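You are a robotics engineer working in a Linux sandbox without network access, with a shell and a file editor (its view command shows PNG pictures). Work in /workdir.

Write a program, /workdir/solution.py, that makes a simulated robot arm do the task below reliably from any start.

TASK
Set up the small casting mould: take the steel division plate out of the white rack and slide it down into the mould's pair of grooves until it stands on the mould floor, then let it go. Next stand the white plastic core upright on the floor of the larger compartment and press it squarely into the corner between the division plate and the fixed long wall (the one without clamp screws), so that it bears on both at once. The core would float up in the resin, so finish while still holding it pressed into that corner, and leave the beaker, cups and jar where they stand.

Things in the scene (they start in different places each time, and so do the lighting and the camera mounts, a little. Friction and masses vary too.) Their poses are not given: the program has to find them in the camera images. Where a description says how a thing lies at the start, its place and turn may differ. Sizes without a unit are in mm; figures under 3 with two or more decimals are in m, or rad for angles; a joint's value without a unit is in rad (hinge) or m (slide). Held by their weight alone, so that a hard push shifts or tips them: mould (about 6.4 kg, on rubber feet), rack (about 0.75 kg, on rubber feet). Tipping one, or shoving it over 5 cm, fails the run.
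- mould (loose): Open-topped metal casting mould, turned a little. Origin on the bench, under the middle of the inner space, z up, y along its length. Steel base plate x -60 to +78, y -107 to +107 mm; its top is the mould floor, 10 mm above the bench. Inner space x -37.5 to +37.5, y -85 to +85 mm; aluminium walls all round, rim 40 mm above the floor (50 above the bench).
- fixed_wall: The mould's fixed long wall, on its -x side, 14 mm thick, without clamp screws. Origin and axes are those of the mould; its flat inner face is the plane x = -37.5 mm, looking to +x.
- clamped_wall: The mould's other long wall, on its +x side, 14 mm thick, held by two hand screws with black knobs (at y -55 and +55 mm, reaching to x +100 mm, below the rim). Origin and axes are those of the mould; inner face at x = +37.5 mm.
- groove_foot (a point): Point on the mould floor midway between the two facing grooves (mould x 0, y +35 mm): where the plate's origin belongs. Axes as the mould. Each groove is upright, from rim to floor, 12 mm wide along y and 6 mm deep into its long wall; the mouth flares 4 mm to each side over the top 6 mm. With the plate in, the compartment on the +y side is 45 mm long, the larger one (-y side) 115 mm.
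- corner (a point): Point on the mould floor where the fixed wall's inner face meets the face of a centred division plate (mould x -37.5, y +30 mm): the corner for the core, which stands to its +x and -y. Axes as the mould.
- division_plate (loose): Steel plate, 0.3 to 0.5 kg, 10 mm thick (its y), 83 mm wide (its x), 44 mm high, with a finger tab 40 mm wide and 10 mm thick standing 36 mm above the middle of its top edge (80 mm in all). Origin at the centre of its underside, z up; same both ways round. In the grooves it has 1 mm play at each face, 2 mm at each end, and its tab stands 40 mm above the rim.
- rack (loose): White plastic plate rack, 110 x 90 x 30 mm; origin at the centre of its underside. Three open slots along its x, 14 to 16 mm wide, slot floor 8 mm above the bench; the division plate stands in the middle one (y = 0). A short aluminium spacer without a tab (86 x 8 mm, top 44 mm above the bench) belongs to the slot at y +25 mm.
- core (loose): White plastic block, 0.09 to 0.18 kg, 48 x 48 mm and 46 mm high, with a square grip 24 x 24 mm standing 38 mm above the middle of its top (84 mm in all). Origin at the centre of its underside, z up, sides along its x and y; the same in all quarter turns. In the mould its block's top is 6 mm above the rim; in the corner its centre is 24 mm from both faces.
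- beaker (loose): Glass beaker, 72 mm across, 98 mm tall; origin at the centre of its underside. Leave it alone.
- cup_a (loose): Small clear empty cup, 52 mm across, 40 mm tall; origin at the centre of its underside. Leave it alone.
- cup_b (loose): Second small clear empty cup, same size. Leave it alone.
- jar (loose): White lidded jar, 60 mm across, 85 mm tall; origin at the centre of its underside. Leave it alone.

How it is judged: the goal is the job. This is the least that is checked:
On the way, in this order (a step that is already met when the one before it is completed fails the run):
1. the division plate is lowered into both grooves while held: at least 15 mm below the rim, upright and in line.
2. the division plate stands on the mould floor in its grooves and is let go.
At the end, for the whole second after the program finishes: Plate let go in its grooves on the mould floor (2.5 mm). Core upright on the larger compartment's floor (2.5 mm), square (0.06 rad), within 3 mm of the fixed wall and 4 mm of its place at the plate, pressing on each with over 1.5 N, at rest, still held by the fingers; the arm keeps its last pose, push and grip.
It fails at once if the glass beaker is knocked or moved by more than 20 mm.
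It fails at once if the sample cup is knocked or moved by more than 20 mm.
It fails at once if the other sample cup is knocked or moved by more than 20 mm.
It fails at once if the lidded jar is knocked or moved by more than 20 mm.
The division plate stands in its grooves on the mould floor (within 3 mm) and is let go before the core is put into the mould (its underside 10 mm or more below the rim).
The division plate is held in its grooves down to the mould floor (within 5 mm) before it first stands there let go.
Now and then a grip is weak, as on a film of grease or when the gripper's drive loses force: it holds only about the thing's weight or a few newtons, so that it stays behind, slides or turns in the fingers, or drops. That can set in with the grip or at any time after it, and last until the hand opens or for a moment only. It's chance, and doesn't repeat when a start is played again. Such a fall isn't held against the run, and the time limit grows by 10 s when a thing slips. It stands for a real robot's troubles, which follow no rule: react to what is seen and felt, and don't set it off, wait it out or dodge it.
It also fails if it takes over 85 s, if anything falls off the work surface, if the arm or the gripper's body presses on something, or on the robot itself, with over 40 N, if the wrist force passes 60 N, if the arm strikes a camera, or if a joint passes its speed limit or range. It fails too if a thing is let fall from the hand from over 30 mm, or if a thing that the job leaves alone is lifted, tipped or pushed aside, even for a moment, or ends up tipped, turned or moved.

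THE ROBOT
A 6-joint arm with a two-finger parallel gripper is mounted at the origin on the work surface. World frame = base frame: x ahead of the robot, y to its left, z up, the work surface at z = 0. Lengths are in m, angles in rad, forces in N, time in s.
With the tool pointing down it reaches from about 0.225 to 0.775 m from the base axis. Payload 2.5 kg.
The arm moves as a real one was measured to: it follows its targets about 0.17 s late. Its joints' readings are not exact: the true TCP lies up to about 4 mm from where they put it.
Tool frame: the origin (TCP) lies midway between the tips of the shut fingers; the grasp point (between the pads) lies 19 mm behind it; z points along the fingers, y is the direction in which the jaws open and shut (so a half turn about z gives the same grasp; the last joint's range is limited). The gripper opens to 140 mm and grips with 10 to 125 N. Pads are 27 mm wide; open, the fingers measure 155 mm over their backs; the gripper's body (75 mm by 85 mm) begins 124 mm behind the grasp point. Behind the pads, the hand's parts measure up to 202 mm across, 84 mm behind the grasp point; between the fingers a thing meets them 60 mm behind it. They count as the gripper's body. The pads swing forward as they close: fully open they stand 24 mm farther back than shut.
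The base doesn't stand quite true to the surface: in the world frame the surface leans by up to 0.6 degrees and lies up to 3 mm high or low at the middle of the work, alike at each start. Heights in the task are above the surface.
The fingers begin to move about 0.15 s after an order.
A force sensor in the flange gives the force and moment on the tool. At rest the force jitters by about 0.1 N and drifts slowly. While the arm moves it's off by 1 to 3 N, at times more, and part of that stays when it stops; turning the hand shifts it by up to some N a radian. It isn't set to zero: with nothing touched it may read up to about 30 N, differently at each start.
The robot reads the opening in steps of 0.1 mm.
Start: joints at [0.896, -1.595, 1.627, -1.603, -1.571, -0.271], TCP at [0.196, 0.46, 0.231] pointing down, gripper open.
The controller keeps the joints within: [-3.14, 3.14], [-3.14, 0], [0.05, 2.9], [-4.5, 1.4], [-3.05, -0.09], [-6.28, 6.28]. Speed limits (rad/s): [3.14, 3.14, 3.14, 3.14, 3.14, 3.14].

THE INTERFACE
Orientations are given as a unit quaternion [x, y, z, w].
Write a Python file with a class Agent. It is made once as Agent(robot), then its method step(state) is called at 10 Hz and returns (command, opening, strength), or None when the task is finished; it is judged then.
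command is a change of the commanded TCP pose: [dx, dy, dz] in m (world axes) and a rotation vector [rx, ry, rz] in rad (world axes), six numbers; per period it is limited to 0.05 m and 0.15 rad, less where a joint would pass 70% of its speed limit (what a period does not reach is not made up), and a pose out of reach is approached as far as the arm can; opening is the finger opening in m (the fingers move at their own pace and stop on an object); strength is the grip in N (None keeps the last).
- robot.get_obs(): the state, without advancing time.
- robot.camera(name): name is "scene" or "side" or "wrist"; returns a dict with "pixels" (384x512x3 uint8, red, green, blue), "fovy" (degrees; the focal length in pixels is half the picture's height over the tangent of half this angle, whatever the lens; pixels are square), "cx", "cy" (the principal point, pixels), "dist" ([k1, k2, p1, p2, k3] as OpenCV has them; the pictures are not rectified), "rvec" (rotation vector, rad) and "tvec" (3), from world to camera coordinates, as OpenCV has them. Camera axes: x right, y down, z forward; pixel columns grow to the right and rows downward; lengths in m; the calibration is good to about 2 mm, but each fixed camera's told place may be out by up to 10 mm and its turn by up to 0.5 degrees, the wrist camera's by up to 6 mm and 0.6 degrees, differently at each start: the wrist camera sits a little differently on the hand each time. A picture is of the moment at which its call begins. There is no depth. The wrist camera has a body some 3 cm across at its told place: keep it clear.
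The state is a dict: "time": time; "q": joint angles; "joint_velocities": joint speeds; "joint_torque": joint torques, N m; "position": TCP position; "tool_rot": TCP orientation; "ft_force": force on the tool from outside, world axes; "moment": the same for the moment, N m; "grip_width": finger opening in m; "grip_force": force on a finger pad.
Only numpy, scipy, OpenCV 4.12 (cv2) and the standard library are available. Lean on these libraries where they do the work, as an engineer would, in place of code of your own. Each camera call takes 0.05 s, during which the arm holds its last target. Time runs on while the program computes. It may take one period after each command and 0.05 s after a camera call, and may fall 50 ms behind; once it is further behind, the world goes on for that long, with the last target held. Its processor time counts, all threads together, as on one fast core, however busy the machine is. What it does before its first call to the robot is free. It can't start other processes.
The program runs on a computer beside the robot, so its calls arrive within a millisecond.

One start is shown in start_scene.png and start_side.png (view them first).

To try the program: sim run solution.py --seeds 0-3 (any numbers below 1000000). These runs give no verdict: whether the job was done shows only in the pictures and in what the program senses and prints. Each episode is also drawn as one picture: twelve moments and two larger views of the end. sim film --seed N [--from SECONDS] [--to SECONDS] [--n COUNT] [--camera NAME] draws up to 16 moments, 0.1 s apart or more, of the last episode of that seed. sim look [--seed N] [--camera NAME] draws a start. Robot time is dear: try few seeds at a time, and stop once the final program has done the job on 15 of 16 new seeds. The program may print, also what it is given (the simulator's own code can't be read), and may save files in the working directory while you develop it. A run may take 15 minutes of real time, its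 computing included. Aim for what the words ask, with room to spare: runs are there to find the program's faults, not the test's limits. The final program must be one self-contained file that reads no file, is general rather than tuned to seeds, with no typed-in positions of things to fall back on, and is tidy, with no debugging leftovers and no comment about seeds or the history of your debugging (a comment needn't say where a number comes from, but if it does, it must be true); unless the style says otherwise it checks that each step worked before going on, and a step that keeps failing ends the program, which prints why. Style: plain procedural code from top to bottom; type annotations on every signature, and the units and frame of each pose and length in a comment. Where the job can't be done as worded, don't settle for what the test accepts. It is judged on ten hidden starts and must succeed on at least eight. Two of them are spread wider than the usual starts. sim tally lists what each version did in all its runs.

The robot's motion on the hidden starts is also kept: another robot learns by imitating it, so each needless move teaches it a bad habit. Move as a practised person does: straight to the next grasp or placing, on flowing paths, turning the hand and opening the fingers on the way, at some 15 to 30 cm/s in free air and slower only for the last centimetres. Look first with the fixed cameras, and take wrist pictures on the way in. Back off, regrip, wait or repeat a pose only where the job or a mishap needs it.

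```bash
cd /workdir; ls -la; sim --help; sim tally; nproc; python3 -V
```

View /workdir/start_scene.png

View /workdir/start_side.png

```text
total 532
drwxr-xr-x  3 agent agent   4096 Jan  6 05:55 .
drwxr-xr-x 23 root  root    4096 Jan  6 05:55 ..
drwxr-xr-x  2 agent agent   4096 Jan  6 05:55 pics
-rw-r--r--  1 agent agent 286313 Jan  1  1970 start_scene.png
-rw-r--r--  1 agent agent 243873 Jan  1  1970 start_side.png
usage: sim [-h] {run,look,film,tally} ...

positional arguments:
  {run,look,film,tally}

options:
  -h, --help            show this help message and exit
no runs yet
4
Python 3.13.15
```

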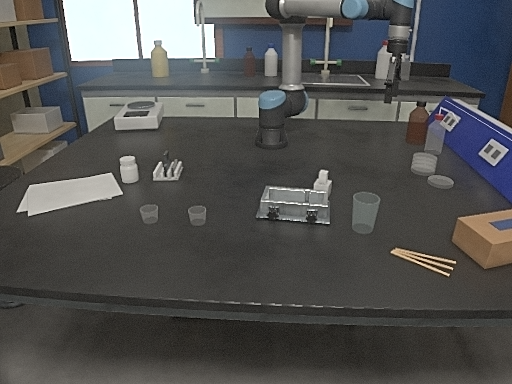

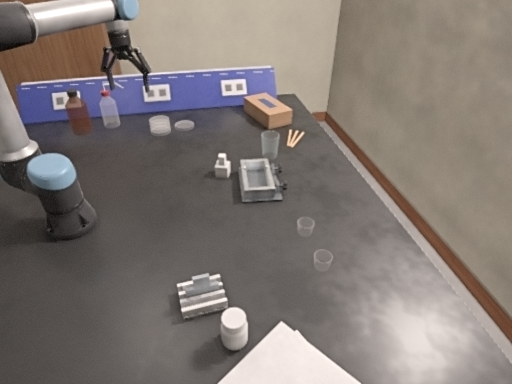

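```bash
cd /workdir; for c in run look film tally; do sim $c --help; done; ls pics; python3 -c "import cv2,scipy,numpy;print(cv2.__version__,scipy.__version__,numpy.__version__)"; pip list 2>/dev/null
```

```text
usage: sim run [-h] [--seeds SEEDS] [--film] program

positional arguments:
  program

options:
  -h, --help     show this help message and exit
  --seeds SEEDS
  --film
usage: sim look [-h] [--seed SEED] [--camera CAMERA]

options:
  -h, --help       show this help message and exit
  --seed SEED
  --camera CAMERA
usage: sim film [-h] [--seed SEED] [--from START] [--to STOP] [--n N]
                [--camera CAMERA]

options:
  -h, --help       show this help message and exit
  --seed SEED
  --from START
  --to STOP
  --n N
  --camera CAMERA
usage: sim tally [-h] [program]

positional arguments:
  program

options:
  -h, --help  show this help message and exit
4.12.0 1.16.1 2.3.5
```

```bash
cd /workdir; for s in 1 2 3; do sim look --seed $s; done; sim look --seed 1 --camera wrist; ls -la . pics
```

```text
picture: /workdir/pics/look_1.png
picture: /workdir/pics/look_2.png
picture: /workdir/pics/look_3.png
picture: /workdir/pics/look_4.png
.:
total 532
drwxr-xr-x  3 agent agent   4096 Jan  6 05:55 .
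drwxr-xr-x 23 root  root    4096 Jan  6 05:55 ..
drwxr-xr-x  2 agent agent   4096 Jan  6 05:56 pics
-rw-r--r--  1 agent agent 286313 Jan  1  1970 start_scene.png
-rw-r--r--  1 agent agent 243873 Jan  1  1970 start_side.png

pics:
total 1120
drwxr-xr-x 2 agent agent   4096 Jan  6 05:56 .
drwxr-xr-x 3 agent agent   4096 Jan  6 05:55 ..
-rw-r--r-- 1 agent agent 314308 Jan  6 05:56 look_1.png
-rw-r--r-- 1 agent agent 283106 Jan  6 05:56 look_2.png
-rw-r--r-- 1 agent agent 283740 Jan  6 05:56 look_3.png
-rw-r--r-- 1 agent agent 247374 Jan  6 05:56 look_4.png
```

```bash
cd /workdir; mkdir -p dev data; cat > dev/probe0.py <<'E'
import pickle, numpy as np, os, time
class Agent:
    def __init__(self, robot): self.r=robot
    def step(self, s):
        d={n:self.r.camera(n) for n in ("scene","side","wrist")}
        d['state']=s
        tag="%d"%(abs(d['scene']['tvec'][0])*1e7)
        pickle.dump(d,open('/workdir/data/start_%s.pkl'%tag,'wb'))
        print(tag)
        for n in ("scene","side","wrist"): print(n,{k:v for k,v in d[n].items() if k!='pixels'})
        print(s)
        return None
E
sim run dev/probe0.py --seeds 0-1; ls data pics
```

View /workdir/pics/look_4.png

```text
seed 0: ran (1.45 s)
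  peaks (forces smoothed over 0.04 s; joint_speed as a share of its limit): {'wrist_N': 0.02, 'joint_speed': 0.0}
  printed:
    642292
    scene {'fovy': 54.09411893441009, 'cx': 260.42034809649823, 'cy': 191.22912477109008, 'dist': array([-0.10832726,  0.        ,  0.        ,  0.        ,  0.        ]), 'rvec': array([ 1.4911833 ,  1.62092565, -0.9821585 ]), 'tvec': array([ 0.06422922, -0.23398331,  1.71111326])}
    side {'fovy': 57.34739282320222, 'cx': 255.94279737431225, 'cy': 194.06934068693946, 'dist': array([-0.05856154,  0.        ,  0.        ,  0.        ,  0.        ]), 'rvec': array([ 2.19052337, -0.24048825,  0.12118099]), 'tvec': array([-0.5968892 ,  0.08762331,  1.08103802])}
    wrist {'fovy': 68.80246321371948, 'cx': 254.34006103171353, 'cy': 192.5294245830924, 'dist': array([-0.00595762,  0.        ,  0.        ,  0.        ,  0.        ]), 'rvec': array([-2.84732649,  0.58306961,  0.07314318]), 'tvec': array([0.00347091, 0.45469493, 0.5804597 ])}
    {'time': 0.0, 'q': array([ 0.895704, -1.5945  ,  1.6272  , -1.6035  , -1.5708  , -0.271308]), 'joint_velocities': array([ 4.20967621e-04, -3.90026452e-04, -2.99866725e-04, -8.97688612e-04,
           -1.92923969e-05,  2.85631918e-04]), 'joint_torque': array([-1.11806057e-01, -2.24785472e+01, -2.37119627e+01, -2.68891006e+00,
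           -2.25789251e-02,  1.60335578e-02]), 'position': array([0.19645336, 0.45979836, 0.23119886]), 'tool_rot': array([8.34536141e-01, 5.50953201e-01, 2.31193711e-06, 1.18370802e-06]), 'ft_force': array([ 3.23529288,  5.62669748, -9.38698347]), 'moment': array([ 0.1359725 , -0.18083026, -0.06023694]), 'grip_force': 0.0, 'grip_width': 0.14003000000000002}
seed 1: ran (1.45 s)
  peaks (forces smoothed over 0.04 s; joint_speed as a share of its limit): {'wrist_N': 0.02, 'joint_speed': 0.0}
  printed:
    429334
    scene {'fovy': 54.09411893441009, 'cx': 260.42034809649823, 'cy': 191.22912477109008, 'dist': array([-0.10832726,  0.        ,  0.        ,  0.        ,  0.        ]), 'rvec': array([ 1.49394954,  1.58340016, -0.98115855]), 'tvec': array([ 0.04293345, -0.23858516,  1.70109349])}
    side {'fovy': 57.34739282320222, 'cx': 255.94279737431225, 'cy': 194.06934068693946, 'dist': array([-0.05856154,  0.        ,  0.        ,  0.        ,  0.        ]), 'rvec': array([ 2.19977718, -0.28193522,  0.10151823]), 'tvec': array([-0.59136905,  0.11274086,  1.07957727])}
    wrist {'fovy': 68.80246321371948, 'cx': 254.34006103171353, 'cy': 192.5294245830924, 'dist': array([-0.00595762,  0.        ,  0.        ,  0.        ,  0.        ]), 'rvec': array([-2.84732649,  0.58306961,  0.07314318]), 'tvec': array([0.00346533, 0.45469597, 0.58045337])}
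    {'time': 0.0, 'q': array([ 0.895704, -1.5945  ,  1.6272  , -1.6035  , -1.5708  , -0.271296]), 'joint_velocities': array([-1.19351533e-04, -9.13913118e-06, -1.84625964e-04, -6.05018340e-04,
            1.48424715e-03,  9.67390608e-04]), 'joint_torque': array([-1.03125525e-01, -2.25310383e+01, -2.36921507e+01, -2.68296538e+00,
            2.16551359e-02,  3.72984880e-02]), 'position': array([0.19645336, 0.45979836, 0.23119886]), 'tool_rot': array([8.34539447e-01, 5.50948193e-01, 2.31194421e-06, 1.18369415e-06]), 'ft_force': array([ 0.67448199, -5.78585158, -2.43194005]), 'moment': array([-0.04859251,  0.03064715, -0.0658582 ]), 'grip_force': 0.0, 'grip_width': 0.14003000000000002}
2 run
data:
start_429334.pkl
start_642292.pkl

pics:
look_1.png
look_2.png
look_3.png
look_4.png
```

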